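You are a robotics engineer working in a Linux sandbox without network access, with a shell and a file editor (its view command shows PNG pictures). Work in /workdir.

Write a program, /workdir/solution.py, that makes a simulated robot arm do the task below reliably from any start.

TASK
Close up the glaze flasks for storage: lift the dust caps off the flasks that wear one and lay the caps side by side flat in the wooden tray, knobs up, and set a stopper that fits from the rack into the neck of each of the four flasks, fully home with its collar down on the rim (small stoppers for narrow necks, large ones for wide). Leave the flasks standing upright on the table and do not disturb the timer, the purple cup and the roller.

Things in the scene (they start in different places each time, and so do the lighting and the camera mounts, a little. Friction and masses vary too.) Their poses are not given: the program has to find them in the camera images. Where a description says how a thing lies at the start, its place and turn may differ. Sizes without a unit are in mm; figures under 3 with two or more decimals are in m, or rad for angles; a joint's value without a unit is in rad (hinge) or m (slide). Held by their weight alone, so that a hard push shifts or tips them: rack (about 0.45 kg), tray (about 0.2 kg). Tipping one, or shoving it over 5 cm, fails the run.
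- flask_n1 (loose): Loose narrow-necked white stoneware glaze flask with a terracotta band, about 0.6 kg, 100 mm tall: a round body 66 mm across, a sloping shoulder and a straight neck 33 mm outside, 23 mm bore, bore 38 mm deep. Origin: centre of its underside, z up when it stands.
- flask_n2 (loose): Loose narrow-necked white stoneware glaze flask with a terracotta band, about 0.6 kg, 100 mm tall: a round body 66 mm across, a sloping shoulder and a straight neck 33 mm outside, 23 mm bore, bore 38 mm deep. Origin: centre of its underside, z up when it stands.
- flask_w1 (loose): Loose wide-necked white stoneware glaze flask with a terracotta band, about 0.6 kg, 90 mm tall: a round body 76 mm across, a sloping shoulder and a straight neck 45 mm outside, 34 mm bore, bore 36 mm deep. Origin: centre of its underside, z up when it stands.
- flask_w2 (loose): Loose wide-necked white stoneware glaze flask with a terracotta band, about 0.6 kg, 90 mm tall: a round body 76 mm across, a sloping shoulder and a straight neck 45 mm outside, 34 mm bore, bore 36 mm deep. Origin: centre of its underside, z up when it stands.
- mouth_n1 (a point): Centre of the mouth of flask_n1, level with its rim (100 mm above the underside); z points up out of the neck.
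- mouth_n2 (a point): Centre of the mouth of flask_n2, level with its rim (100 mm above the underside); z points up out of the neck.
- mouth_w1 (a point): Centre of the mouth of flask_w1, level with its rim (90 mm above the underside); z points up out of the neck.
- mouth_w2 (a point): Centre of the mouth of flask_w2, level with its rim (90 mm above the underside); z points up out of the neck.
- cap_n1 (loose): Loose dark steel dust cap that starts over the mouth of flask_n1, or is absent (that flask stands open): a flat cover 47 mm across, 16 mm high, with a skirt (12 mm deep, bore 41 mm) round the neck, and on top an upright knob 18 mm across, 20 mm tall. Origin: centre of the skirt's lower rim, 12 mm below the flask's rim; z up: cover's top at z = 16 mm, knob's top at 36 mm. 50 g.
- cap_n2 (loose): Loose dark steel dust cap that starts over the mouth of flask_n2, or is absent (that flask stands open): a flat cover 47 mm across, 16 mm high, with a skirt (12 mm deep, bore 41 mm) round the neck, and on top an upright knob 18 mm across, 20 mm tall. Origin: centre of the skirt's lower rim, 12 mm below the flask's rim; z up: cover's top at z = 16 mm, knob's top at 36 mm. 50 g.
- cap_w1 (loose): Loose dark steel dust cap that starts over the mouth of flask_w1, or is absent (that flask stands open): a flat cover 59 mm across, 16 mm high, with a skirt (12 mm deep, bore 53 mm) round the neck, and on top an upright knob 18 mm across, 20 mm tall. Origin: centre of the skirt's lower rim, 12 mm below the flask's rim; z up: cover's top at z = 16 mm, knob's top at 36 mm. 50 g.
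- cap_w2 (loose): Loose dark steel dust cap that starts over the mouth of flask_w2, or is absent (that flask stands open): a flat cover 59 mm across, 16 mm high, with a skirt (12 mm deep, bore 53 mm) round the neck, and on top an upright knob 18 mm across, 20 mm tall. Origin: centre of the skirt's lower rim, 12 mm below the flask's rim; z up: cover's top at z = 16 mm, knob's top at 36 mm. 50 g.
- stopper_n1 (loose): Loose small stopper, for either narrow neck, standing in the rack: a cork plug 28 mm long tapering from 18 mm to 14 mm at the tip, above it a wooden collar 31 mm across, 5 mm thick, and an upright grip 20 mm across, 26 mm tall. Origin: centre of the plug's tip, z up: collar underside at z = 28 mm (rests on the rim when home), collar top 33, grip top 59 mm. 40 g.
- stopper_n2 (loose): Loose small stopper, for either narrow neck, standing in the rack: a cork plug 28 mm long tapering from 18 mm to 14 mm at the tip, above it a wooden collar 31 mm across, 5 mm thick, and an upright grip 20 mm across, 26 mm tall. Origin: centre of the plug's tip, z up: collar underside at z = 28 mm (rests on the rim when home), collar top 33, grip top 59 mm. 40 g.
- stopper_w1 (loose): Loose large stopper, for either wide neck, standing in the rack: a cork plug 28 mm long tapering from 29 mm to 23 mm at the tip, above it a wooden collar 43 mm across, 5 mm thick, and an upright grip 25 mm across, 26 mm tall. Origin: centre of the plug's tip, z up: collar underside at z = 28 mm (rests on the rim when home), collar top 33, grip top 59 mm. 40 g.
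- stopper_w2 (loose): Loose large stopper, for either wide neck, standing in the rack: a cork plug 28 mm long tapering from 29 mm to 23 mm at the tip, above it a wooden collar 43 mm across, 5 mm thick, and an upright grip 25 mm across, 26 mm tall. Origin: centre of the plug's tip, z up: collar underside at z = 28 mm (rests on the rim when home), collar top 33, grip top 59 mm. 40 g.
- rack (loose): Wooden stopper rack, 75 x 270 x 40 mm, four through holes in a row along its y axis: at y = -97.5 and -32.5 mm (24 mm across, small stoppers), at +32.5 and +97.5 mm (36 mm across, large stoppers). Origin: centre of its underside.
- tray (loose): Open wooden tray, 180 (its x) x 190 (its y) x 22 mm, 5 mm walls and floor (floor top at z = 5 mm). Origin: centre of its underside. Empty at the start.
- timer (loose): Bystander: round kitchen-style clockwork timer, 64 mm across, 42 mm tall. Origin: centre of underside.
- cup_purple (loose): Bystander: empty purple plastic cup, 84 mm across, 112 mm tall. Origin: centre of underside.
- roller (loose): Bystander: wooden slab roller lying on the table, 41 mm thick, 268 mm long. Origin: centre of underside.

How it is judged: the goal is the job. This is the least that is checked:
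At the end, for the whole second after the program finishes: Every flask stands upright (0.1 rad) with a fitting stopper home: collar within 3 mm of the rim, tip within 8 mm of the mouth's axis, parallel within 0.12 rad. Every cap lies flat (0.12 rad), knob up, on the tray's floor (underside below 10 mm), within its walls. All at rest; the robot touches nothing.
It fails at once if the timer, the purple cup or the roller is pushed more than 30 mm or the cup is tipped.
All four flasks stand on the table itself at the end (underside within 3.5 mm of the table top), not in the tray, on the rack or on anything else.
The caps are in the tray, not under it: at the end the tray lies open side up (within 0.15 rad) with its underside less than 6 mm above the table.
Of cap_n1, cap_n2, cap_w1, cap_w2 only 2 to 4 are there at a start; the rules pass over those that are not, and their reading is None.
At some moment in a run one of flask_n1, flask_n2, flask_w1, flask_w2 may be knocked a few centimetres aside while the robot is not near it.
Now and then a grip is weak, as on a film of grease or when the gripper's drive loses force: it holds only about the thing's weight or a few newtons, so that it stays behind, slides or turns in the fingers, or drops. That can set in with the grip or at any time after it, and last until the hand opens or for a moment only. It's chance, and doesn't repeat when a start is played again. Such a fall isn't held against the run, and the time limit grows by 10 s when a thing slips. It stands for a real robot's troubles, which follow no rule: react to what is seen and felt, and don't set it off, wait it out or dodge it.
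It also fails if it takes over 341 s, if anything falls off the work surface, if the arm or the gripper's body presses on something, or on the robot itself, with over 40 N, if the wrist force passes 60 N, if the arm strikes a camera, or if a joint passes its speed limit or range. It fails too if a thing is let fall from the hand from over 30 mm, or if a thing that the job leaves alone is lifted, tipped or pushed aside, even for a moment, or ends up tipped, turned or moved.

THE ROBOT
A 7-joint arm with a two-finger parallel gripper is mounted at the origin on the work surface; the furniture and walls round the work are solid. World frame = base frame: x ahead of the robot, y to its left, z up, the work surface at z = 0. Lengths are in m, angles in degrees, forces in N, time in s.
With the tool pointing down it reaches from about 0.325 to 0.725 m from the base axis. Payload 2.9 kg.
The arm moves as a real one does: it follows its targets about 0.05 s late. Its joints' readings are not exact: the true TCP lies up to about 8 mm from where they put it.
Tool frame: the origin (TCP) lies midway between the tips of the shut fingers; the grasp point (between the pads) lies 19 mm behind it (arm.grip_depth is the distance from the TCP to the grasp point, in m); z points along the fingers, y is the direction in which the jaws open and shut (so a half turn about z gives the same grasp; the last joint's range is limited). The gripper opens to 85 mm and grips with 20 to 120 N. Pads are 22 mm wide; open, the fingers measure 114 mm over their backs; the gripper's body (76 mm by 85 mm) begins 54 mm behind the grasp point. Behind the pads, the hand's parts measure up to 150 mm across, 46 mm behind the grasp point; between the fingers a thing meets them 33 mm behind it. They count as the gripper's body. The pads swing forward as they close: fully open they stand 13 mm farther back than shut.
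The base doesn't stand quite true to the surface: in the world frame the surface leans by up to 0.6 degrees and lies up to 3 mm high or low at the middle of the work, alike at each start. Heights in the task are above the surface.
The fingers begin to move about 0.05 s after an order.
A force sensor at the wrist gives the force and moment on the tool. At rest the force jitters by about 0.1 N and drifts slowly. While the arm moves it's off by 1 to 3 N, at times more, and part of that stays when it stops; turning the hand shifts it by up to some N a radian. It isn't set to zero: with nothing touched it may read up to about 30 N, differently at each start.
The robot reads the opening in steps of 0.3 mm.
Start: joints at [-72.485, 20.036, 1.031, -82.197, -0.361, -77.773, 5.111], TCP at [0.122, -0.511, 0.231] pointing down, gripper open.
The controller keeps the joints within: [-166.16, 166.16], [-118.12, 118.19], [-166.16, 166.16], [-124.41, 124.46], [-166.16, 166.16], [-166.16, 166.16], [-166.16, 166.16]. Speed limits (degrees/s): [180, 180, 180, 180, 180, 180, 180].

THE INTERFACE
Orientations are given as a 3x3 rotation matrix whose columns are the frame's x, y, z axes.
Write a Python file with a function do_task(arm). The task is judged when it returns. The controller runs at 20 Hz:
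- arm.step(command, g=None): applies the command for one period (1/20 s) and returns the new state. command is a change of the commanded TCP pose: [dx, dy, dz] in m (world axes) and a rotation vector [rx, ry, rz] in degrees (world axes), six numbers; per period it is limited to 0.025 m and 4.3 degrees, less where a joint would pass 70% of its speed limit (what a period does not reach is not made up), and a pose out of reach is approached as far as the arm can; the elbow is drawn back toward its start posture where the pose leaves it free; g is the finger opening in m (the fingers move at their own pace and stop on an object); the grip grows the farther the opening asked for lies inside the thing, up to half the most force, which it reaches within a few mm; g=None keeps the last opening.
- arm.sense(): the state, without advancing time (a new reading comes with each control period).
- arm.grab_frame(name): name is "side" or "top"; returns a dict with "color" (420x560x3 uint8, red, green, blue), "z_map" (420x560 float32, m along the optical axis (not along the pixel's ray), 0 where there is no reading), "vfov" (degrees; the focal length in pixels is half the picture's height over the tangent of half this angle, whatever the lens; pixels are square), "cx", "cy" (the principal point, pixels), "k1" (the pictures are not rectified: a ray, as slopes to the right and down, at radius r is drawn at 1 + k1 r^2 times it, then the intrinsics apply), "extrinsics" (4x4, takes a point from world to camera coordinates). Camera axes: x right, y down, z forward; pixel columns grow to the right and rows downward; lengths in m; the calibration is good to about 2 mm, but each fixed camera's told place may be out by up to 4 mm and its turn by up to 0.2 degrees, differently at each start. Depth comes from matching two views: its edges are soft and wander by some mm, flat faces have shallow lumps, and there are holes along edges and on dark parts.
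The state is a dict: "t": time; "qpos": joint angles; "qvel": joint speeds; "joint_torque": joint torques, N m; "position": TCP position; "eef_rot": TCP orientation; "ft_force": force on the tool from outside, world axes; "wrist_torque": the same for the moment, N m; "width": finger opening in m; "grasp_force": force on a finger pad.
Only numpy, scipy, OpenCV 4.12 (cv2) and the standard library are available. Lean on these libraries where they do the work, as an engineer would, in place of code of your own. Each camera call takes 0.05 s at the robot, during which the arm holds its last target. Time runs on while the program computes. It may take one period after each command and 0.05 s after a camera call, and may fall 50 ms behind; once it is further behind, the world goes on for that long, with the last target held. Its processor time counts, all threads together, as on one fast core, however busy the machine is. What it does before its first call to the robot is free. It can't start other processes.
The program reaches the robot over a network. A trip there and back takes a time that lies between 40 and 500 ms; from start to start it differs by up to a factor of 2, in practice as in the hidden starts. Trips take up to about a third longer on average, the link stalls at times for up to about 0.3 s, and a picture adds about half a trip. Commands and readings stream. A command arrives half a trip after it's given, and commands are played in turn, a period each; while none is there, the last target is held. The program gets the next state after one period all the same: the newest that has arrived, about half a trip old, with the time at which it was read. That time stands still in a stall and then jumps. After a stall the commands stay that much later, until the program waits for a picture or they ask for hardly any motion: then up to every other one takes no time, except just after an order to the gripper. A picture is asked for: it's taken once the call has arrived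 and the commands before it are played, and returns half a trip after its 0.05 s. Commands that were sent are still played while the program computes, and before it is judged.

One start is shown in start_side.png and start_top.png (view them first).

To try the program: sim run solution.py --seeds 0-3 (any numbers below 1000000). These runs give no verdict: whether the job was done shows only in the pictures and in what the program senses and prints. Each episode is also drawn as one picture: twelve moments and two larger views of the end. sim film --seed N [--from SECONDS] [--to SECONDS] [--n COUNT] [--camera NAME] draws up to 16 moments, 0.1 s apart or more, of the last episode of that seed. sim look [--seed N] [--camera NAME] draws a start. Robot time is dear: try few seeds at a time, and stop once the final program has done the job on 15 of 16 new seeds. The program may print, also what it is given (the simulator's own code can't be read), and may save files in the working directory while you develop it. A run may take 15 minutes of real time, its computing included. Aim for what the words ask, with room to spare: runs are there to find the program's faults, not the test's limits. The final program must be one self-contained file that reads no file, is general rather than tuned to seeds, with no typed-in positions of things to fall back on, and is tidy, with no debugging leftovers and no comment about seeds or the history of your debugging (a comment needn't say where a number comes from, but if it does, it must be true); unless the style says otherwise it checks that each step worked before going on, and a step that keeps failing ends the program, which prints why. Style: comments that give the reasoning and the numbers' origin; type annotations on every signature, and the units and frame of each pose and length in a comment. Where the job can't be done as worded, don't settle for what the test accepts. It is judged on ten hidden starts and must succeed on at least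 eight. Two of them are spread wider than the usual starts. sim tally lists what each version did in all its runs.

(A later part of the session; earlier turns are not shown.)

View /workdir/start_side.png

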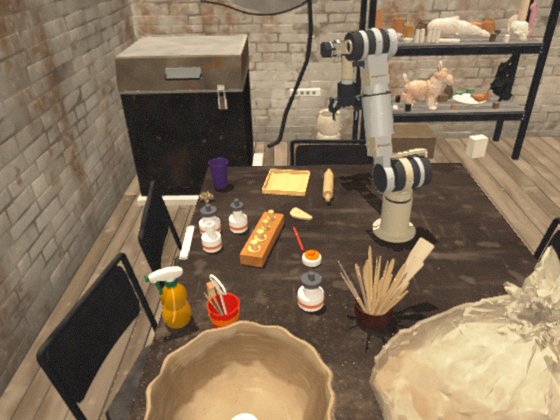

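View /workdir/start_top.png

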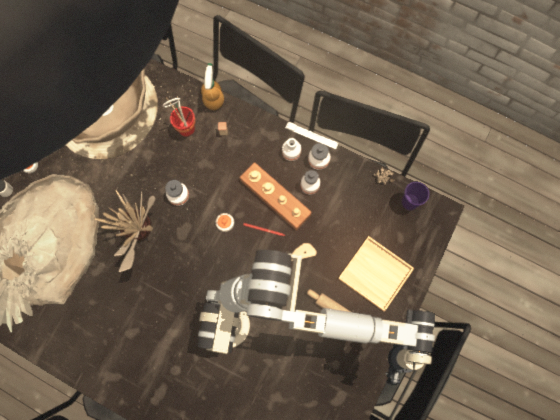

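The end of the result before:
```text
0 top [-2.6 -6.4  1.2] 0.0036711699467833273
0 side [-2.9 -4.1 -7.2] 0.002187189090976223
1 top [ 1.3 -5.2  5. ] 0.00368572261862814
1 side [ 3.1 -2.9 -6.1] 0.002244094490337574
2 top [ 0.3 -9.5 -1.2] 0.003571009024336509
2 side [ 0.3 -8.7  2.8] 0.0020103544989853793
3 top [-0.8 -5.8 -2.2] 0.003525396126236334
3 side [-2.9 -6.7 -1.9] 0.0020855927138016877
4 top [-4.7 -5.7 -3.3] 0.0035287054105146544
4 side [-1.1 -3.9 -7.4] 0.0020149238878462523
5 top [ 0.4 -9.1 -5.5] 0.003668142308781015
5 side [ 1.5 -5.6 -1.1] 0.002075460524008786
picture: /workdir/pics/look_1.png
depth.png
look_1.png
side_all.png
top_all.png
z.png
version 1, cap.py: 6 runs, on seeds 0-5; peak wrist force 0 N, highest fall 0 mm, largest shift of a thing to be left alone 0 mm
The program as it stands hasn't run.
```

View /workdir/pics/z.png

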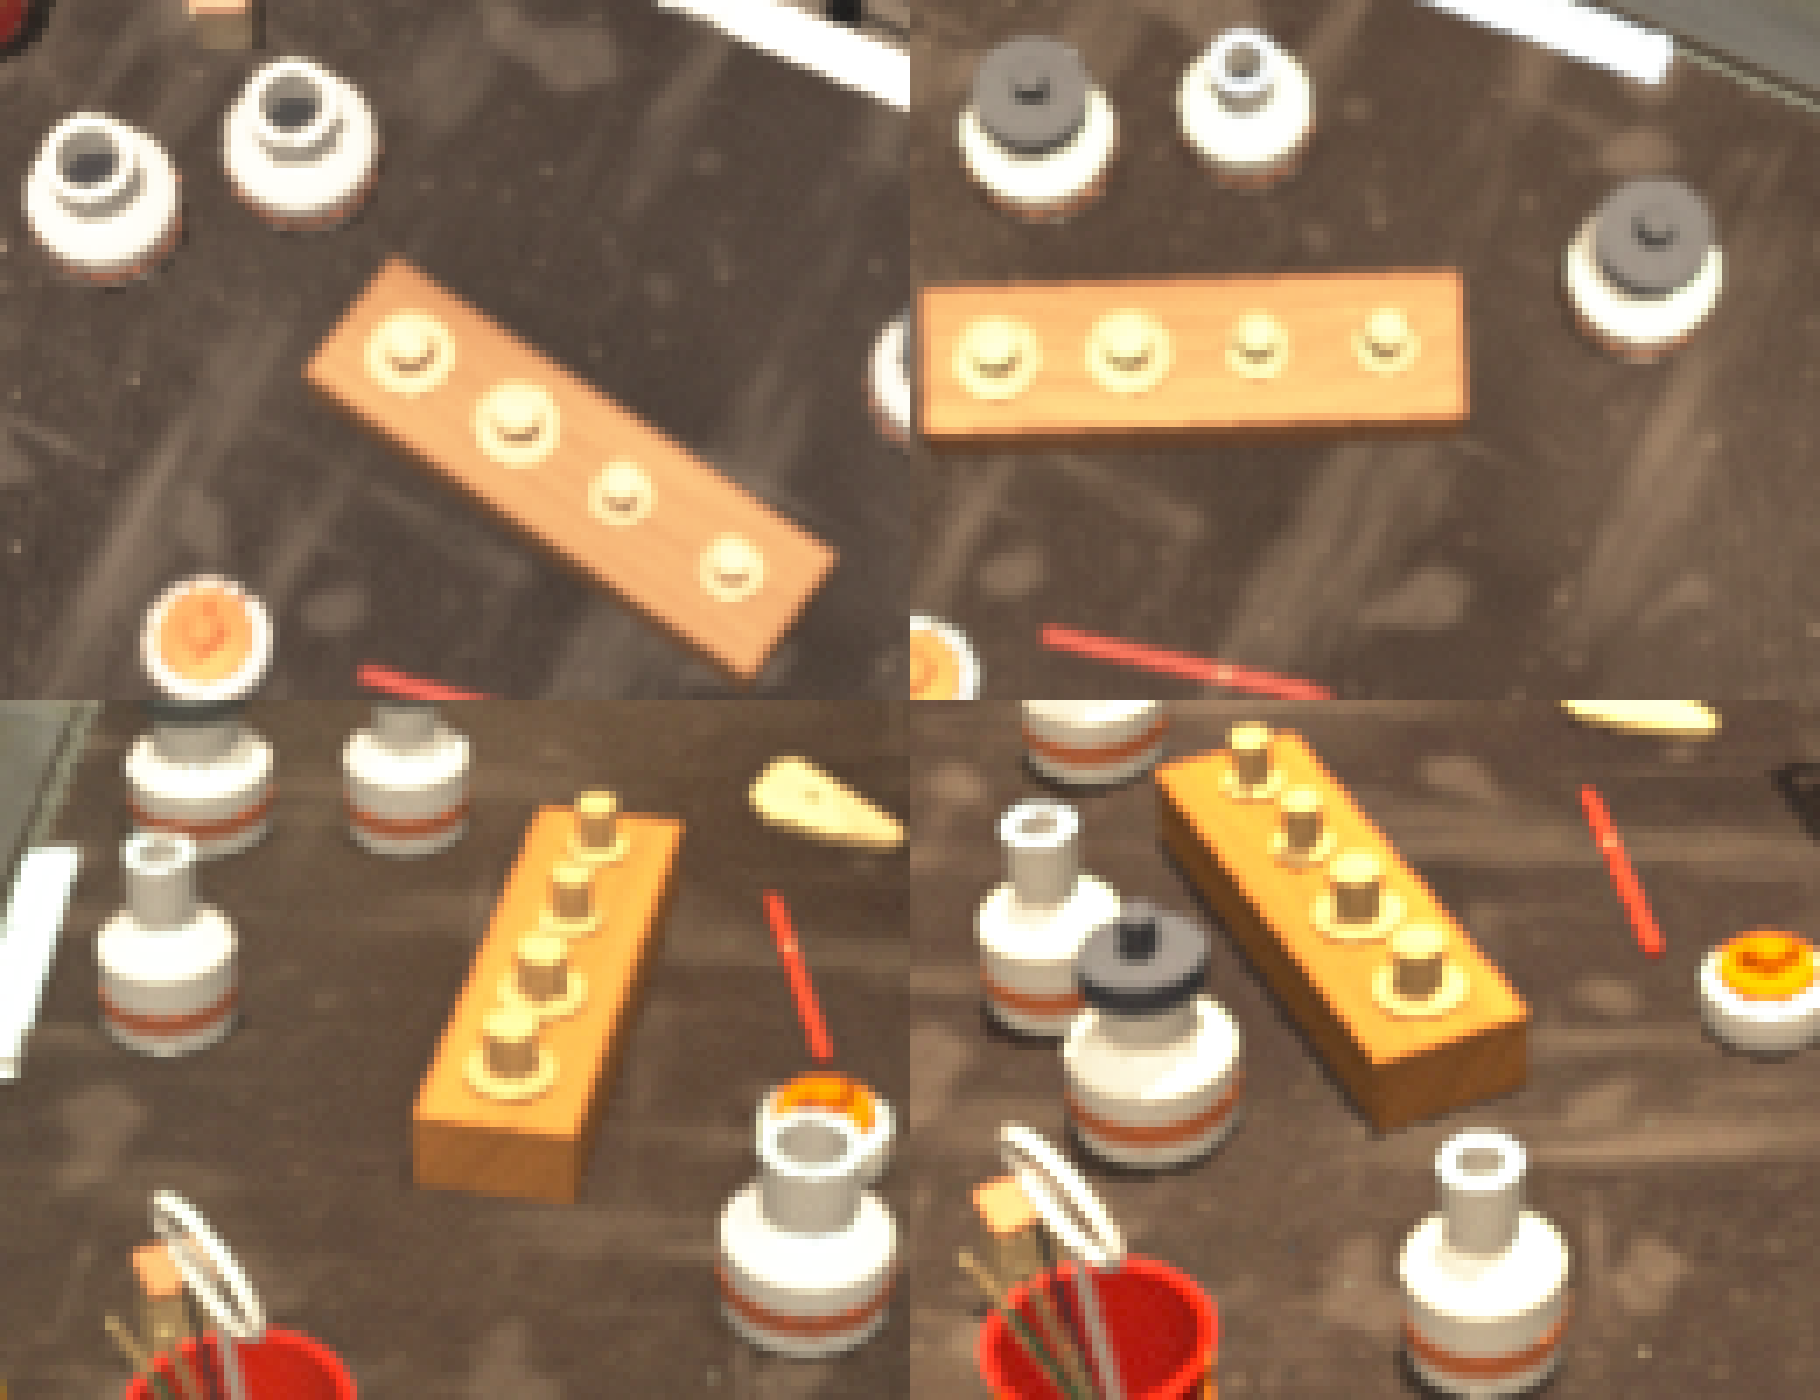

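```bash
cd /workdir; cat > ex.py <<'E'
import numpy as np, pickle
from scipy.spatial.transform import Rotation as Ro
def do_task(arm):
    L=[];fr={}
    s=arm.sense(); C={'p':s['position'].copy(),'R':s['eef_rot'].copy()}
    def st(tag,dp=np.zeros(3),dr=np.zeros(3),g=None):
        s=arm.step(np.r_[dp,dr],g); C['p']=C['p']+dp; C['R']=Ro.from_rotvec(dr,degrees=True).as_matrix()@C['R']
        L.append((tag,C['p'].copy(),C['R'].copy(),g,s)); return s
    def wait(tag,n,g=None):
        for i in range(n): s=st(tag,g=g)
        return s
    def down(y):
        y=np.radians(y);c,s=np.cos(y),np.sin(y); return np.array([[c,s,0],[s,-c,0],[0,0,-1.]])
    def mv(tag,p,R,v=.3,w=60):
        d=np.array(p)-C['p']; r=Ro.from_matrix(R@C['R'].T).as_rotvec(degrees=True)
        n=int(max(np.linalg.norm(d)/v,np.linalg.norm(r)/w,.2)*1.5*20)+1
        u=np.linspace(0,1,n+1);u=np.diff(3*u**2-2*u**3)
        for k in u: st(tag,d*k,r*k)
        wait(tag+'w',12)
    wait('0',10)
    mv('a',[.45,-.25,.22],down(-30))
    fr['a']=[arm.grab_frame(n) for n in('top','side')]
    mv('b',[.50,.28,.22],down(30))
    fr['b']=[arm.grab_frame(n) for n in('top','side')]
    mv('b2',[.50,.28,.22],down(120))
    fr['b2']=[arm.grab_frame(n) for n in('top','side')]
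    wait('close',25,0.0);wait('open',25,.085)
    for w in np.arange(.085,.06,-.0005): st('slow',g=w)
    wait('close',20,0.0)
    mv('c',[.52,.26,.025],down(30))
    f0=L[-1][4]['ft_force']
    for i in range(150):
        s=st('touch',np.array([0,0,-.0003]))
        if s['ft_force'][2]-f0[2]>8: break
    wait('tw',15)
    for i in range(10): st('up',np.array([0,0,.0003]))
    wait('uw',10)
    mv('d',[.50,.2,.28],down(20))
    for k,(ax,a) in enumerate([((0,1,0),40),((0,1,0),-40),((1,0,0),40),((1,0,0),-40)]):
        mv(f't{k}',[.50,.2,.28],Ro.from_rotvec(np.array(ax)*a,degrees=True).as_matrix()@down(20 if k<2 else 90))
    pickle.dump((L,fr),open('/workdir/data/ex.pkl','wb'))
E
sim run ex.py --seeds 0; cat > exa.py <<'E'
import pickle,numpy as np
from scipy.spatial.transform import Rotation as Ro
np.set_printoptions(precision=2,suppress=True,linewidth=200)
L,fr=pickle.load(open('data/ex.pkl','rb'))
for i,(tag,p,R,g,s) in enumerate(L):
    last=i==len(L)-1 or L[i+1][0]!=tag
    if last or (tag in('b','bw','close','tw','up','uw','cw') and i%2==0) or (tag in('touch','slow') and (i%4==0 or L[i+8][0]!=tag)):
        print(tag,round(s['t'],2),'p',s['position']*1e3,'e',(p-s['position'])*1e3,round(np.degrees(Ro.from_matrix(R@s['eef_rot'].T).magnitude()),2),'F',s['ft_force'],'M',s['wrist_torque']*100,g and round(g*1e3,1),round(s['width']*1e3,1),round(s['grasp_force'],1), s['qpos'].round() if last else '')
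E
python3 exa.py
```

```text
seed 0: ran (39.28 s)
  peaks (forces smoothed over 0.04 s; joint_speed as a share of its limit): {'wrist_N': 29.75, 'joint_speed': 0.71}
seed 0 drawn, picture: /workdir/pics/film_7_0.png
1 run
0 0.45 p [ 123.02 -508.27  228.33] e [-0.04  0.   -0.05] 0.01 F [  3.54   6.42 -10.78] M [21.84 -0.19  5.35] None 85.3 0.0 [-73.  20.   1. -83.  -0. -78.   5.]
a 2.55 p [ 443.25 -254.6   223.86] e [ 6.75  4.6  -3.86] 0.73 F [  2.85   6.52 -11.11] M [17.34 -3.65  2.31] None 85.3 0.0 [-37.  16.  15. -89.  -5. -75.  10.]
aw 3.15 p [ 446.15 -257.23  223.08] e [ 3.85  7.23 -3.08] 0.75 F [  2.99   6.31 -11.41] M [16.37 -1.18  2.02] None 85.3 0.0 [-34.  17.  12. -88.  -4. -76.   9.]
b 3.64 p [ 450.48 -250.11  222.99] e [-0.43  0.65 -2.99] 0.59 F [  2.73   6.42 -11.22] M [17.13 -2.6   1.74] None 85.3 0.0 
b 3.75 p [ 449.89 -250.91  223.  ] e [ 0.56  5.64 -3.  ] 0.5 F [  2.92   6.52 -11.31] M [16.92 -2.48  2.26] None 85.3 0.0 
b 3.85 p [ 448.81 -251.31  222.91] e [ 2.4  14.1  -2.91] 1.28 F [  2.43   6.51 -11.24] M [15.77  0.13  1.37] None 85.3 0.0 
b 3.94 p [ 448.92 -248.87  222.71] e [ 3.38 23.27 -2.71] 2.24 F [  2.17   5.66 -11.49] M [ 8.24 -1.54  3.49] None 85.3 0.0 
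b 4.04 p [ 450.3  -238.54  221.89] e [ 3.41 27.8  -1.89] 2.77 F [  2.79   6.03 -10.67] M [13.77 -4.26  2.35] None 85.3 0.0 
b 4.15 p [ 451.27 -224.4   222.3 ] e [ 4.11 31.42 -2.3 ] 3.19 F [  2.59   5.49 -11.12] M [13.6  -1.68  2.26] None 85.3 0.0 
b 4.24 p [ 452.91 -208.91  222.67] e [ 4.39 36.27 -2.67] 3.73 F [  2.83   5.67 -10.39] M [11.87 -3.26  0.81] None 85.3 0.0 
b 4.35 p [ 455.11 -187.77  223.01] e [ 4.32 37.73 -3.01] 3.9 F [  2.78   5.54 -11.5 ] M [11.99 -3.35  3.54] None 85.3 0.0 
b 4.45 p [ 457.14 -166.47  223.16] e [ 4.61 40.98 -3.16] 4.2 F [  3.02   6.57 -11.58] M [13.27 -3.33  0.31] None 85.3 0.0 
b 4.55 p [ 459.37 -142.98  223.24] e [ 4.84 43.65 -3.24] 4.48 F [  3.31   6.94 -11.56] M [12.53 -3.98  1.77] None 85.3 0.0 
b 4.65 p [ 461.83 -117.68  223.29] e [ 4.98 45.8  -3.29] 4.73 F [  3.13   6.07 -11.3 ] M [13.15 -3.81  0.73] None 85.3 0.0 
b 4.75 p [464.41 -90.83 223.36] e [ 5.07 47.37 -3.36] 4.93 F [  2.15   5.1  -10.28] M [12.81 -3.63 -0.06] None 85.3 0.0 
b 4.85 p [467.02 -62.47 223.32] e [ 5.21 48.08 -3.32] 5.07 F [  2.69   5.25 -11.42] M [11.1  -4.94  0.22] None 85.3 0.0 
b 4.95 p [469.64 -33.07 223.26] e [ 5.36 48.07 -3.26] 5.18 F [  2.87   6.17 -10.92] M [12.05 -5.11 -0.2 ] None 85.3 0.0 
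b 5.05 p [471.97  -3.16 223.27] e [ 5.81 47.55 -3.27] 5.22 F [  2.63   5.75 -11.16] M [12.83 -7.55 -0.75] None 85.3 0.0 
b 5.15 p [472.81  26.03 223.34] e [ 7.71 47.42 -3.34] 5.15 F [  0.6    5.49 -12.09] M [12.81 -2.71 -0.86] None 85.3 0.0 
b 5.25 p [475.04  55.34 223.44] e [ 8.16 46.54 -3.44] 5.02 F [  2.32   4.42 -10.49] M [11.93 -7.07 -1.07] None 85.3 0.0 
b 5.35 p [477.63  83.97 223.58] e [ 8.16 45.36 -3.58] 4.86 F [  2.68   6.09 -10.12] M [11.39 -7.81 -0.59] None 85.3 0.0 
b 5.44 p [479.99 109.62 223.62] e [ 8.26 45.87 -3.62] 4.9 F [  2.07   6.08 -10.54] M [11.41 -9.05 -0.88] None 85.3 0.0 
b 5.55 p [482.66 138.73 223.66] e [ 7.91 41.3  -3.66] 4.36 F [ 2.4   6.29 -9.78] M [12.18 -9.12 -2.58] None 85.3 0.0 
b 5.65 p [484.94 164.3  223.69] e [ 7.76 38.34 -3.69] 4.0 F [  1.86   6.02 -10.35] M [11.51 -8.54 -2.69] None 85.3 0.0 
b 5.75 p [487.02 188.3  223.73] e [ 7.6  34.68 -3.73] 3.58 F [  2.65   5.36 -10.61] M [ 12.38 -10.45  -1.72] None 85.3 0.0 
b 5.85 p [488.8  210.45 223.75] e [ 7.5  30.29 -3.75] 3.14 F [  2.68   5.58 -11.14] M [ 11.34 -11.75  -2.91] None 85.3 0.0 
b 5.95 p [490.1  230.73 223.77] e [ 7.6  24.86 -3.77] 2.51 F [  3.44   5.86 -10.45] M [ 12.07 -10.94  -1.86] None 85.3 0.0 
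b 6.04 p [491.06 247.45 223.89] e [ 7.73 19.76 -3.89] 1.9 F [  2.99   5.61 -10.51] M [ 11.93 -10.53  -2.76] None 85.3 0.0 
b 6.14 p [493.56 262.34 223.84] e [ 6.   12.93 -3.84] 1.23 F [  2.26   6.57 -10.6 ] M [ 15.61 -12.37  -4.21] None 85.3 0.0 
b 6.25 p [496.05 271.75 223.4 ] e [ 3.9   7.72 -3.4 ] 0.68 F [  2.14   5.77 -10.84] M [ 12.8  -13.11  -3.38] None 85.3 0.0 
b 6.3 p [496.67 275.22 223.22] e [ 3.33  4.78 -3.22] 0.48 F [  2.13   5.54 -10.88] M [ 13.21 -12.5   -3.66] None 85.3 0.0 [ 17.  23.  23. -80.  -9. -79.  11.]
bw 6.33 p [497.01 277.02 223.16] e [ 2.99  2.98 -3.16] 0.45 F [  1.97   6.06 -10.69] M [15.16 -9.76 -4.28] None 85.3 0.0 
bw 6.45 p [498.69 278.41 223.05] e [ 1.31  1.59 -3.05] 0.61 F [  2.36   6.05 -11.01] M [ 13.82 -12.18  -4.63] None 85.3 0.0 
bw 6.55 p [499.96 276.78 223.27] e [ 0.04  3.22 -3.27] 0.75 F [  2.27   5.46 -10.9 ] M [ 11.75 -11.98  -4.19] None 85.3 0.0 
bw 6.65 p [500.22 276.01 223.2 ] e [-0.22  3.99 -3.2 ] 0.64 F [  2.42   5.67 -11.14] M [ 11.47 -10.83  -4.01] None 85.3 0.0 
bw 6.75 p [500.45 275.35 223.07] e [-0.45  4.65 -3.07] 0.57 F [  2.54   5.92 -10.72] M [ 10.27 -11.34  -3.31] None 85.3 0.0 
bw 6.84 p [500.68 274.78 223.05] e [-0.68  5.22 -3.05] 0.54 F [  2.3    5.87 -10.99] M [ 11.45 -11.5   -2.53] None 85.3 0.0 
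bw 6.89 p [500.82 274.55 223.02] e [-0.82  5.45 -3.02] 0.54 F [  2.42   5.66 -10.59] M [ 11.63 -11.52  -4.52] None 85.3 0.0 [ 20.  24.  19. -78.  -8. -79.  10.]
b2 9.61 p [500.57 279.18 221.9 ] e [-0.57  0.82 -1.9 ] 1.58 F [  3.69   4.85 -10.59] M [ 19.96 -23.08  -3.57] None 85.3 0.0 [ 19.  24.  21. -78.  -8. -79. -79.]
b2w 10.2 p [498.6  277.36 222.45] e [ 1.4   2.64 -2.45] 0.46 F [  3.31   5.01 -10.96] M [ 20.55 -24.76  -2.24] None 85.3 0.0 [ 22.  24.  17. -78.  -7. -79. -81.]
close 10.72 p [499.11 277.76 224.3 ] e [ 0.89  2.24 -4.3 ] 0.6 F [  3.19   4.82 -11.09] M [ 19.37 -23.89  -5.55] 0.0 85.3 0.0 
close 10.82 p [499.17 277.67 224.35] e [ 0.83  2.33 -4.35] 0.6 F [  3.17   5.14 -11.15] M [ 21.85 -22.42  -4.57] 0.0 85.3 0.0 
close 10.93 p [499.21 277.57 224.16] e [ 0.79  2.43 -4.16] 0.58 F [  3.31   4.98 -11.17] M [ 21.57 -23.38  -4.  ] 0.0 74.2 0.0 
close 11.03 p [499.22 277.6  223.74] e [ 0.78  2.4  -3.74] 0.55 F [  3.29   5.07 -10.88] M [ 20.26 -23.64  -4.44] 0.0 60.4 0.0 
close 11.12 p [499.18 277.64 223.37] e [ 0.82  2.36 -3.37] 0.53 F [  3.33   4.9  -11.08] M [ 20.27 -22.85  -4.08] 0.0 45.2 0.0 
close 11.21 p [499.17 277.66 223.2 ] e [ 0.83  2.34 -3.2 ] 0.52 F [  3.28   5.11 -11.17] M [ 19.94 -22.99  -4.23] 0.0 32.1 0.0 
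close 11.32 p [499.13 277.71 223.07] e [ 0.87  2.29 -3.07] 0.51 F [  3.08   5.07 -11.1 ] M [ 19.55 -24.02  -3.84] 0.0 13.6 0.0 
close 11.43 p [499.19 277.67 223.05] e [ 0.81  2.33 -3.05] 0.51 F [  3.36   4.93 -11.03] M [ 19.7  -23.71  -4.66] 0.0 0.3 0.0 
close 11.53 p [499.17 277.69 222.99] e [ 0.83  2.31 -2.99] 0.51 F [  3.24   4.89 -11.05] M [ 20.79 -22.23  -4.6 ] 0.0 0.0 0.0 
close 11.62 p [499.16 277.69 222.98] e [ 0.84  2.31 -2.98] 0.5 F [  3.12   5.   -11.21] M [ 21.11 -22.65  -5.8 ] 0.0 0.0 0.0 
close 11.72 p [499.15 277.74 222.97] e [ 0.85  2.26 -2.97] 0.51 F [  3.17   4.99 -10.99] M [ 21.18 -23.31  -2.79] 0.0 0.0 0.0 
close 11.82 p [499.2  277.7  223.02] e [ 0.8   2.3  -3.02] 0.51 F [  3.4    4.87 -11.29] M [ 20.69 -22.74  -3.62] 0.0 0.0 0.0 
close 11.92 p [499.18 277.73 222.97] e [ 0.82  2.27 -2.97] 0.51 F [  3.37   4.89 -11.03] M [ 20.1  -22.98  -2.94] 0.0 0.0 0.0 [ 25.  25.  12. -77.  -5. -79. -83.]
open 13.17 p [499.36 277.39 223.01] e [ 0.64  2.61 -3.01] 0.5 F [  3.37   5.23 -10.72] M [ 20.14 -23.53  -4.07] 85.0 85.0 0.0 [ 28.  25.   9. -76.  -3. -79. -84.]
slow 13.32 p [499.24 277.66 222.99] e [ 0.76  2.34 -2.99] 0.51 F [  3.31   4.84 -11.06] M [ 19.55 -23.52  -4.03] 84.0 85.0 0.0 
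slow 13.53 p [499.19 277.79 222.95] e [ 0.81  2.21 -2.95] 0.52 F [  3.41   4.82 -10.75] M [ 20.46 -21.8   -4.69] 82.0 83.7 0.0 
slow 13.72 p [499.05 277.68 223.  ] e [ 0.95  2.32 -3.  ] 0.49 F [  2.98   4.76 -10.86] M [ 20.43 -21.94  -2.82] 80.0 81.4 0.0 
slow 13.91 p [499.07 277.64 222.96] e [ 0.93  2.36 -2.96] 0.49 F [  3.37   4.96 -10.76] M [ 19.37 -23.85  -2.12] 78.0 79.8 0.0 
slow 14.12 p [499.16 277.62 223.03] e [ 0.84  2.38 -3.03] 0.5 F [  3.24   4.96 -10.96] M [ 19.3  -23.4   -2.78] 76.0 77.6 0.0 
slow 14.32 p [499.15 277.68 222.99] e [ 0.85  2.32 -2.99] 0.5 F [  3.45   5.02 -10.98] M [ 20.77 -22.6   -3.73] 74.0 75.6 0.0 
slow 14.53 p [499.17 277.68 222.98] e [ 0.83  2.32 -2.98] 0.5 F [  3.14   4.92 -10.73] M [ 19.73 -23.75  -4.28] 72.0 73.7 0.0 
slow 14.72 p [499.18 277.66 223.03] e [ 0.82  2.34 -3.03] 0.51 F [  3.23   4.9  -10.9 ] M [ 20.25 -22.84  -4.94] 70.0 71.5 0.0 
slow 14.93 p [499.19 277.71 222.98] e [ 0.81  2.29 -2.98] 0.51 F [  3.44   4.89 -10.98] M [ 20.62 -22.82  -3.28] 68.0 69.5 0.0 
slow 15.12 p [499.18 277.72 222.98] e [ 0.82  2.28 -2.98] 0.51 F [  3.19   4.97 -10.84] M [ 19.55 -23.74  -3.73] 66.0 67.6 0.0 
slow 15.32 p [499.21 277.7  222.98] e [ 0.79  2.3  -2.98] 0.51 F [  3.29   4.94 -10.93] M [ 20.07 -23.48  -3.89] 64.0 65.6 0.0 
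slow 15.38 p [499.2  277.73 222.99] e [ 0.8   2.27 -2.99] 0.51 F [  3.31   4.95 -10.95] M [ 19.59 -23.48  -2.54] 63.5 65.1 0.0 
slow 15.43 p [499.19 277.73 223.01] e [ 0.81  2.27 -3.01] 0.51 F [  3.38   4.84 -10.75] M [ 20.59 -23.84  -3.73] 63.0 64.5 0.0 
slow 15.47 p [499.18 277.77 222.99] e [ 0.82  2.23 -2.99] 0.52 F [  3.3    4.84 -11.07] M [ 19.59 -22.07  -4.15] 62.5 64.0 0.0 
slow 15.53 p [499.22 277.75 222.95] e [ 0.78  2.25 -2.95] 0.51 F [  3.13   4.87 -11.01] M [ 19.11 -23.27  -3.45] 62.0 63.4 0.0 
slow 15.57 p [499.2  277.74 222.97] e [ 0.8   2.26 -2.97] 0.51 F [  3.21   4.83 -10.6 ] M [ 20.51 -23.62  -3.08] 61.5 63.2 0.0 
slow 15.62 p [499.21 277.77 222.98] e [ 0.79  2.23 -2.98] 0.52 F [  3.4    5.1  -10.98] M [ 19.86 -22.23  -3.84] 61.0 62.6 0.0 
slow 15.67 p [499.22 277.75 222.98] e [ 0.78  2.25 -2.98] 0.52 F [  3.22   4.87 -11.  ] M [ 18.3  -22.65  -3.13] 60.5 62.0 0.0 
slow 15.72 p [499.08 277.65 223.  ] e [ 0.92  2.35 -3.  ] 0.49 F [  3.38   4.95 -10.85] M [ 18.98 -23.1   -5.03] 60.0 61.5 0.0 [ 30.  26.   5. -75.  -2. -79. -85.]
close 15.82 p [499.07 277.62 223.  ] e [ 0.93  2.38 -3.  ] 0.49 F [  3.27   4.86 -10.72] M [ 19.   -24.21  -3.44] 0.0 60.7 0.0 
close 15.93 p [499.09 277.65 222.96] e [ 0.91  2.35 -2.96] 0.49 F [  3.33   4.98 -11.12] M [ 20.07 -22.1   -5.08] 0.0 56.5 0.0 
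close 16.02 p [499.07 277.61 222.97] e [ 0.93  2.39 -2.97] 0.49 F [  3.49   4.8  -10.85] M [ 21.44 -22.07  -4.18] 0.0 41.8 0.0 
close 16.12 p [499.11 277.61 223.  ] e [ 0.89  2.39 -3.  ] 0.49 F [  3.55   4.99 -11.12] M [ 20.1  -22.96  -3.14] 0.0 26.9 0.0 
close 16.23 p [499.12 277.59 223.02] e [ 0.88  2.41 -3.02] 0.49 F [  3.42   5.01 -11.02] M [ 20.59 -22.28  -4.12] 0.0 11.6 0.0 
close 16.32 p [499.09 277.66 223.01] e [ 0.91  2.34 -3.01] 0.5 F [  3.2    4.94 -10.8 ] M [ 20.09 -23.51  -5.07] 0.0 0.3 0.0 
close 16.4 p [499.12 277.64 222.98] e [ 0.88  2.36 -2.98] 0.5 F [  3.2    4.91 -10.96] M [ 19.72 -23.16  -3.68] 0.0 0.0 0.0 
close 16.52 p [499.14 277.64 223.  ] e [ 0.86  2.36 -3.  ] 0.5 F [  3.28   5.15 -10.71] M [ 20.75 -23.31  -3.95] 0.0 0.0 0.0 
close 16.62 p [499.1  277.63 222.98] e [ 0.9   2.37 -2.98] 0.49 F [  3.35   5.   -10.86] M [ 20.02 -22.34  -4.23] 0.0 0.0 0.0 
close 16.73 p [499.15 277.67 222.99] e [ 0.85  2.33 -2.99] 0.5 F [  3.39   5.08 -11.01] M [ 20.69 -23.5   -3.58] 0.0 0.0 0.0 [ 30.  26.   5. -75.  -2. -79. -85.]
c 19.02 p [520.62 260.31  34.25] e [-0.62 -0.31 -9.25] 1.84 F [  2.39   5.32 -11.22] M [ 10.91 -12.36  -2.27] None 0.0 0.0 [ 38.  40. -10. -84.   7. -56.  -6.]
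cw 19.12 p [520.53 260.09  31.13] e [-0.53 -0.09 -6.13] 0.81 F [  2.32   5.89 -10.58] M [ 12.9  -11.59  -4.86] None 0.0 0.0 
cw 19.23 p [519.83 259.24  29.11] e [ 0.17  0.76 -4.11] 0.59 F [  2.41   5.77 -10.31] M [ 12.1  -12.11  -3.35] None 0.0 0.0 
cw 19.32 p [519.1  258.65  27.6 ] e [ 0.9   1.35 -2.6 ] 0.46 F [  2.28   5.66 -11.08] M [ 11.16 -10.33  -3.84] None 0.0 0.0 
cw 19.43 p [518.7  257.81  26.15] e [ 1.3   2.19 -1.15] 0.36 F [  2.43   5.87 -11.01] M [ 11.81 -12.15  -3.21] None 0.0 0.0 
cw 19.52 p [518.39 257.3   25.01] e [ 1.61  2.7  -0.01] 0.35 F [  2.68   5.5  -10.96] M [ 12.1  -14.15  -3.68] None 0.0 0.0 
cw 19.62 p [518.41 257.15  25.22] e [ 1.59  2.85 -0.22] 0.36 F [  2.67   6.07 -10.97] M [ 12.5  -12.63  -2.92] None 0.0 0.0 [ 36.  40.  -8. -85.   6. -55.  -3.]
touch 19.73 p [518.79 257.29  26.28] e [ 1.21  2.71 -1.88] 0.4 F [  2.38   5.84 -10.72] M [ 11.6  -11.17  -3.48] None 0.0 0.0 
touch 19.92 p [519.1  257.52  27.  ] e [ 0.9   2.48 -3.8 ] 0.46 F [  2.51   5.69 -10.87] M [ 10.48 -12.97  -2.49] None 0.0 0.0 
touch 20.12 p [519.13 257.64  26.12] e [ 0.87  2.36 -4.12] 0.49 F [  2.34   5.78 -10.77] M [ 12.2  -12.02  -4.18] None 0.0 0.0 
touch 20.32 p [519.13 257.71  25.01] e [ 0.87  2.29 -4.21] 0.5 F [  2.62   5.86 -10.91] M [ 11.58 -12.1   -3.48] None 0.0 0.0 
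touch 20.52 p [519.15 257.65  23.88] e [ 0.85  2.35 -4.28] 0.5 F [  2.39   5.64 -10.81] M [ 12.84 -12.34  -5.02] None 0.0 0.0 
touch 20.73 p [519.11 257.65  22.59] e [ 0.89  2.35 -4.19] 0.49 F [  2.36   5.9  -11.06] M [ 11.96 -12.93  -2.87] None 0.0 0.0 
touch 20.92 p [519.15 257.67  21.5 ] e [ 0.85  2.33 -4.3 ] 0.5 F [  2.18   5.86 -10.95] M [ 11.53 -11.74  -3.94] None 0.0 0.0 
touch 21.12 p [519.17 257.7   20.24] e [ 0.83  2.3  -4.24] 0.51 F [  2.4    5.75 -10.81] M [ 12.07 -11.28  -3.78] None 0.0 0.0 
touch 21.32 p [519.17 257.7   19.1 ] e [ 0.83  2.3  -4.3 ] 0.51 F [  2.6    5.67 -10.99] M [ 11.24 -11.62  -5.04] None 0.0 0.0 
touch 21.52 p [519.23 257.69  18.06] e [ 0.77  2.31 -4.46] 0.52 F [  2.42   6.13 -10.87] M [ 12.14 -11.05  -4.93] None 0.0 0.0 
touch 21.73 p [519.28 257.79  17.07] e [ 0.72  2.21 -4.67] 0.53 F [  2.6    5.83 -10.7 ] M [ 11.38 -11.77  -4.52] None 0.0 0.0 
touch 21.93 p [519.36 257.81  16.17] e [ 0.64  2.19 -4.97] 0.55 F [  2.46   5.97 -10.7 ] M [ 12.84 -11.18  -2.97] None 0.0 0.0 
touch 22.12 p [519.51 257.87  15.36] e [ 0.49  2.13 -5.36] 0.58 F [  2.61   5.7  -10.8 ] M [ 11.58 -11.43  -3.47] None 0.0 0.0 
touch 22.15 p [519.51 257.89  15.21] e [ 0.49  2.11 -6.41] 0.58 F [  2.22   5.98 -10.98] M [ 10.57 -12.18  -4.27] None 0.0 0.0 
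touch 22.52 p [519.84 258.17  14.31] e [ 0.16  1.83 -6.71] 0.64 F [  2.53   5.92 -10.78] M [ 11.34 -11.9   -3.73] None 0.0 0.0 
touch 22.73 p [519.44 257.87  12.33] e [ 0.56  2.13 -5.93] 0.57 F [  2.35   5.57 -11.01] M [ 10.9  -10.97  -4.39] None 0.0 0.0 
touch 22.93 p [519.2  257.76  10.43] e [ 0.8   2.24 -5.23] 0.52 F [  2.55   6.05 -10.59] M [ 11.86 -12.02  -3.62] None 0.0 0.0 
touch 23.12 p [519.15 257.7    8.99] e [ 0.85  2.3  -4.99] 0.51 F [  2.3    5.67 -10.49] M [ 11.46 -12.02  -3.19] None 0.0 0.0 
touch 23.32 p [519.17 257.66   7.76] e [ 0.83  2.34 -4.96] 0.51 F [  2.26   5.84 -10.85] M [ 11.25 -12.58  -3.32] None 0.0 0.0 
touch 23.52 p [519.15 257.66   6.54] e [ 0.85  2.34 -4.94] 0.51 F [  2.41   5.96 -10.77] M [ 11.45 -11.55  -3.66] None 0.0 0.0 
touch 23.73 p [519.17 257.68   5.35] e [ 0.83  2.32 -4.95] 0.51 F [  2.32   5.63 -10.73] M [ 11.85 -11.57  -3.6 ] None 0.0 0.0 
touch 23.93 p [519.16 257.67   4.15] e [ 0.84  2.33 -4.95] 0.51 F [  2.54   5.55 -11.02] M [ 10.83 -11.54  -3.81] None 0.0 0.0 
touch 24.06 p [519.13 257.69   3.34] e [ 0.87  2.31 -5.34] 0.5 F [  2.4    5.71 -11.14] M [ 11.42 -12.45  -4.84] None 0.0 0.0 
touch 24.06 p [519.13 257.69   3.34] e [ 0.87  2.31 -5.64] 0.5 F [  2.4    5.71 -11.14] M [ 11.42 -12.45  -4.84] None 0.0 0.0 
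touch 24.06 p [519.13 257.69   3.34] e [ 0.87  2.31 -5.94] 0.5 F [  2.4    5.71 -11.14] M [ 11.42 -12.45  -4.84] None 0.0 0.0 
touch 24.06 p [519.13 257.69   3.34] e [ 0.87  2.31 -6.24] 0.5 F [  2.4    5.71 -11.14] M [ 11.42 -12.45  -4.84] None 0.0 0.0 
touch 24.32 p [519.15 257.66   1.99] e [ 0.85  2.34 -5.19] 0.5 F [ 2.17  5.86 -8.44] M [15.18 -8.49 -2.46] None 0.0 1.4 
touch 24.38 p [519.15 257.65   2.01] e [ 0.85  2.35 -5.51] 0.5 F [ 2.11  5.83 -8.18] M [14.92 -6.86 -2.45] None 0.0 1.5 
touch 24.43 p [519.12 257.65   1.99] e [ 0.88  2.35 -5.79] 0.49 F [ 2.35  5.71 -8.17] M [11.6  -6.55 -3.54] None 0.0 1.2 
touch 24.48 p [519.14 257.65   2.  ] e [ 0.86  2.35 -6.1 ] 0.49 F [ 1.92  6.   -5.38] M [18.33 -3.7  -4.  ] None 0.0 2.8 
touch 24.52 p [519.14 257.66   1.97] e [ 0.86  2.34 -6.37] 0.5 F [ 0.98  5.4  -2.76] M [ 7.44 16.79 -2.2 ] None 0.0 4.0 [ 31.  40.  -0. -88.  -0. -52.   1.]
tw 24.62 p [519.18 257.69   1.95] e [ 0.82  2.31 -6.35] 0.54 F [0.69 4.96 1.07] M [-1.47 26.92 -5.53] None 0.0 5.9 
tw 24.72 p [519.17 257.7    1.9 ] e [ 0.83  2.3  -6.3 ] 0.56 F [-0.61  4.67  3.85] M [-8.38 44.47 -5.69] None 0.0 7.4 
tw 24.82 p [519.16 257.66   1.88] e [ 0.84  2.34 -6.28] 0.59 F [-1.52  4.27  7.45] M [-19.12  65.87  -5.59] None 0.0 9.2 
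tw 24.93 p [519.16 257.7    1.85] e [ 0.84  2.3  -6.25] 0.61 F [-2.27  3.92  9.75] M [-27.41  78.1   -5.25] None 0.0 10.3 
tw 25.02 p [519.16 257.7    1.84] e [ 0.84  2.3  -6.24] 0.61 F [-2.53  3.72 10.91] M [-28.75  87.35  -5.27] None 0.0 10.9 
tw 25.12 p [519.14 257.69   1.79] e [ 0.86  2.31 -6.19] 0.62 F [-2.97  3.39 12.2 ] M [-34.1  92.7  -4.8] None 0.0 11.5 
tw 25.22 p [519.14 257.71   1.82] e [ 0.86  2.29 -6.22] 0.62 F [-3.28  3.23 13.34] M [-37.56 100.29  -5.84] None 0.0 12.0 
tw 25.27 p [519.16 257.72   1.82] e [ 0.84  2.28 -6.22] 0.63 F [-3.49  3.11 13.58] M [-36.97 103.07  -5.93] None 0.0 12.3 [ 31.  40.  -0. -88.  -0. -52.   1.]
up 25.32 p [519.15 257.69   1.8 ] e [ 0.85  2.31 -5.9 ] 0.63 F [-3.77  3.3  14.44] M [-41.29 106.72  -4.44] None 0.0 12.6 
up 25.43 p [519.14 257.73   1.77] e [ 0.86  2.27 -5.27] 0.64 F [-4.15  2.96 15.19] M [-44.81 113.72  -6.73] None 0.0 13.1 
up 25.52 p [519.19 257.71   1.82] e [ 0.81  2.29 -4.72] 0.64 F [-4.26  2.84 16.35] M [-47.54 120.35  -6.74] None 0.0 13.6 
up 25.62 p [519.14 257.71   1.77] e [ 0.86  2.29 -4.07] 0.65 F [-4.68  2.48 17.46] M [-51.41 126.94  -6.32] None 0.0 14.1 
up 25.72 p [519.18 257.69   1.79] e [ 0.82  2.31 -3.49] 0.65 F [-5.31  2.8  17.72] M [-53.97 135.23  -6.32] None 0.0 14.3 
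up 25.77 p [519.19 257.73   1.8 ] e [ 0.81  2.27 -3.2 ] 0.67 F [-5.02  2.65 17.75] M [-54.13 134.48  -6.62] None 0.0 14.2 [ 31.  40.  -0. -88.  -1. -52.   1.]
uw 25.82 p [519.16 257.73   1.79] e [ 0.84  2.27 -3.19] 0.67 F [-5.18  2.41 17.21] M [-53.62 133.9   -6.6 ] None 0.0 14.1 
uw 25.93 p [519.16 257.72   1.75] e [ 0.84  2.28 -3.15] 0.7 F [-4.99  2.27 17.2 ] M [-55.79 132.02  -7.52] None 0.0 13.9 
uw 26.02 p [519.15 257.73   1.77] e [ 0.85  2.27 -3.17] 0.7 F [-5.02  2.64 16.65] M [-51.27 128.39  -5.33] None 0.0 13.7 
uw 26.12 p [519.17 257.71   1.78] e [ 0.83  2.29 -3.18] 0.7 F [-4.04  2.93 16.42] M [-43.93 111.49  -7.4 ] None 0.0 13.6 
uw 26.23 p [519.2  257.69   1.8 ] e [ 0.8   2.31 -3.2 ] 0.71 F [-4.13  3.01 17.24] M [-44.38 116.11  -6.38] None 0.0 14.0 
uw 26.27 p [519.19 257.69   1.78] e [ 0.81  2.31 -3.18] 0.71 F [-4.49  2.63 17.53] M [-45.91 118.84  -6.46] None 0.0 14.2 [ 31.  40.   0. -88.  -1. -52.   1.]
d 27.71 p [501.84 206.77 234.78] e [-1.84 -6.77 45.22] 1.87 F [  1.88   6.08 -10.19] M [ 11.72 -10.51  -3.06] None 0.0 0.0 [ 28.  23.  -1. -78.  -0. -79.   5.]
dw 28.32 p [498.62 198.06 281.95] e [ 1.38  1.94 -1.95] 0.34 F [  2.54   5.8  -10.89] M [ 11.93 -10.3   -1.71] None 0.0 0.0 [ 27.  21.  -1. -74.  -0. -85.   6.]
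t0 29.32 p [498.38 200.12 286.7 ] e [ 1.62 -0.12 -6.7 ] 15.21 F [ 2.93  5.61 -9.76] M [ 10.29 -52.49 -11.44] None 0.0 0.0 [  18.   39.    8.  -47.    5. -117.    6.]
t0w 29.92 p [499.31 198.   285.29] e [ 0.69  2.   -5.29] 0.77 F [  2.57   6.21 -10.31] M [  7.26 -72.16 -16.74] None 0.0 0.0 [  15.   51.   16.  -31.    7. -134.   12.]
t1 31.82 p [496.34 200.95 280.69] e [ 3.66 -0.95 -0.69] 13.01 F [  3.1    5.91 -11.02] M [ 7.81 37.25  4.63] None 0.0 0.0 [  36.    4.   -0. -102.  -20.  -53.   24.]
t1w 32.51 p [498.22 198.71 281.92] e [ 1.78  1.29 -1.92] 0.5 F [  2.74   6.15 -11.5 ] M [ 6.16 58.46 10.44] None 0.0 0.0 [  41.   -1.   -2. -116.  -41.  -39.   45.]
t2 34.42 p [499.18 188.28 280.48] e [ 0.82 11.72 -0.48] 14.44 F [  2.58   5.3  -11.57] M [-50.99   1.51  -7.39] None 0.0 0.0 [ 16.  12. -13. -91.  41. -67. -87.]
t2w 35.01 p [499.67 195.06 281.34] e [ 0.33  4.94 -1.34] 5.55 F [  3.09   5.29 -11.73] M [-55.87 -11.53  -9.9 ] None 0.0 0.0 [  9.  16.  -7. -86.  42. -75. -93.]
t3 37.02 p [494.37 202.44 280.13] e [ 5.63 -2.44 -0.13] 10.08 F [  3.39   5.45 -10.32] M [ 69.76 -10.09   0.76] None 0.0 0.0 [ 42.  30.  -1. -70. -26. -97. -46.]
t3w 37.62 p [498.8  195.91 281.98] e [ 1.2   4.09 -1.98] 5.6 F [  2.64   4.87 -10.59] M [ 81.51 -11.25   2.24] None 0.0 0.0 [  45.   35.   -3.  -68.  -31. -102.  -45.]
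```

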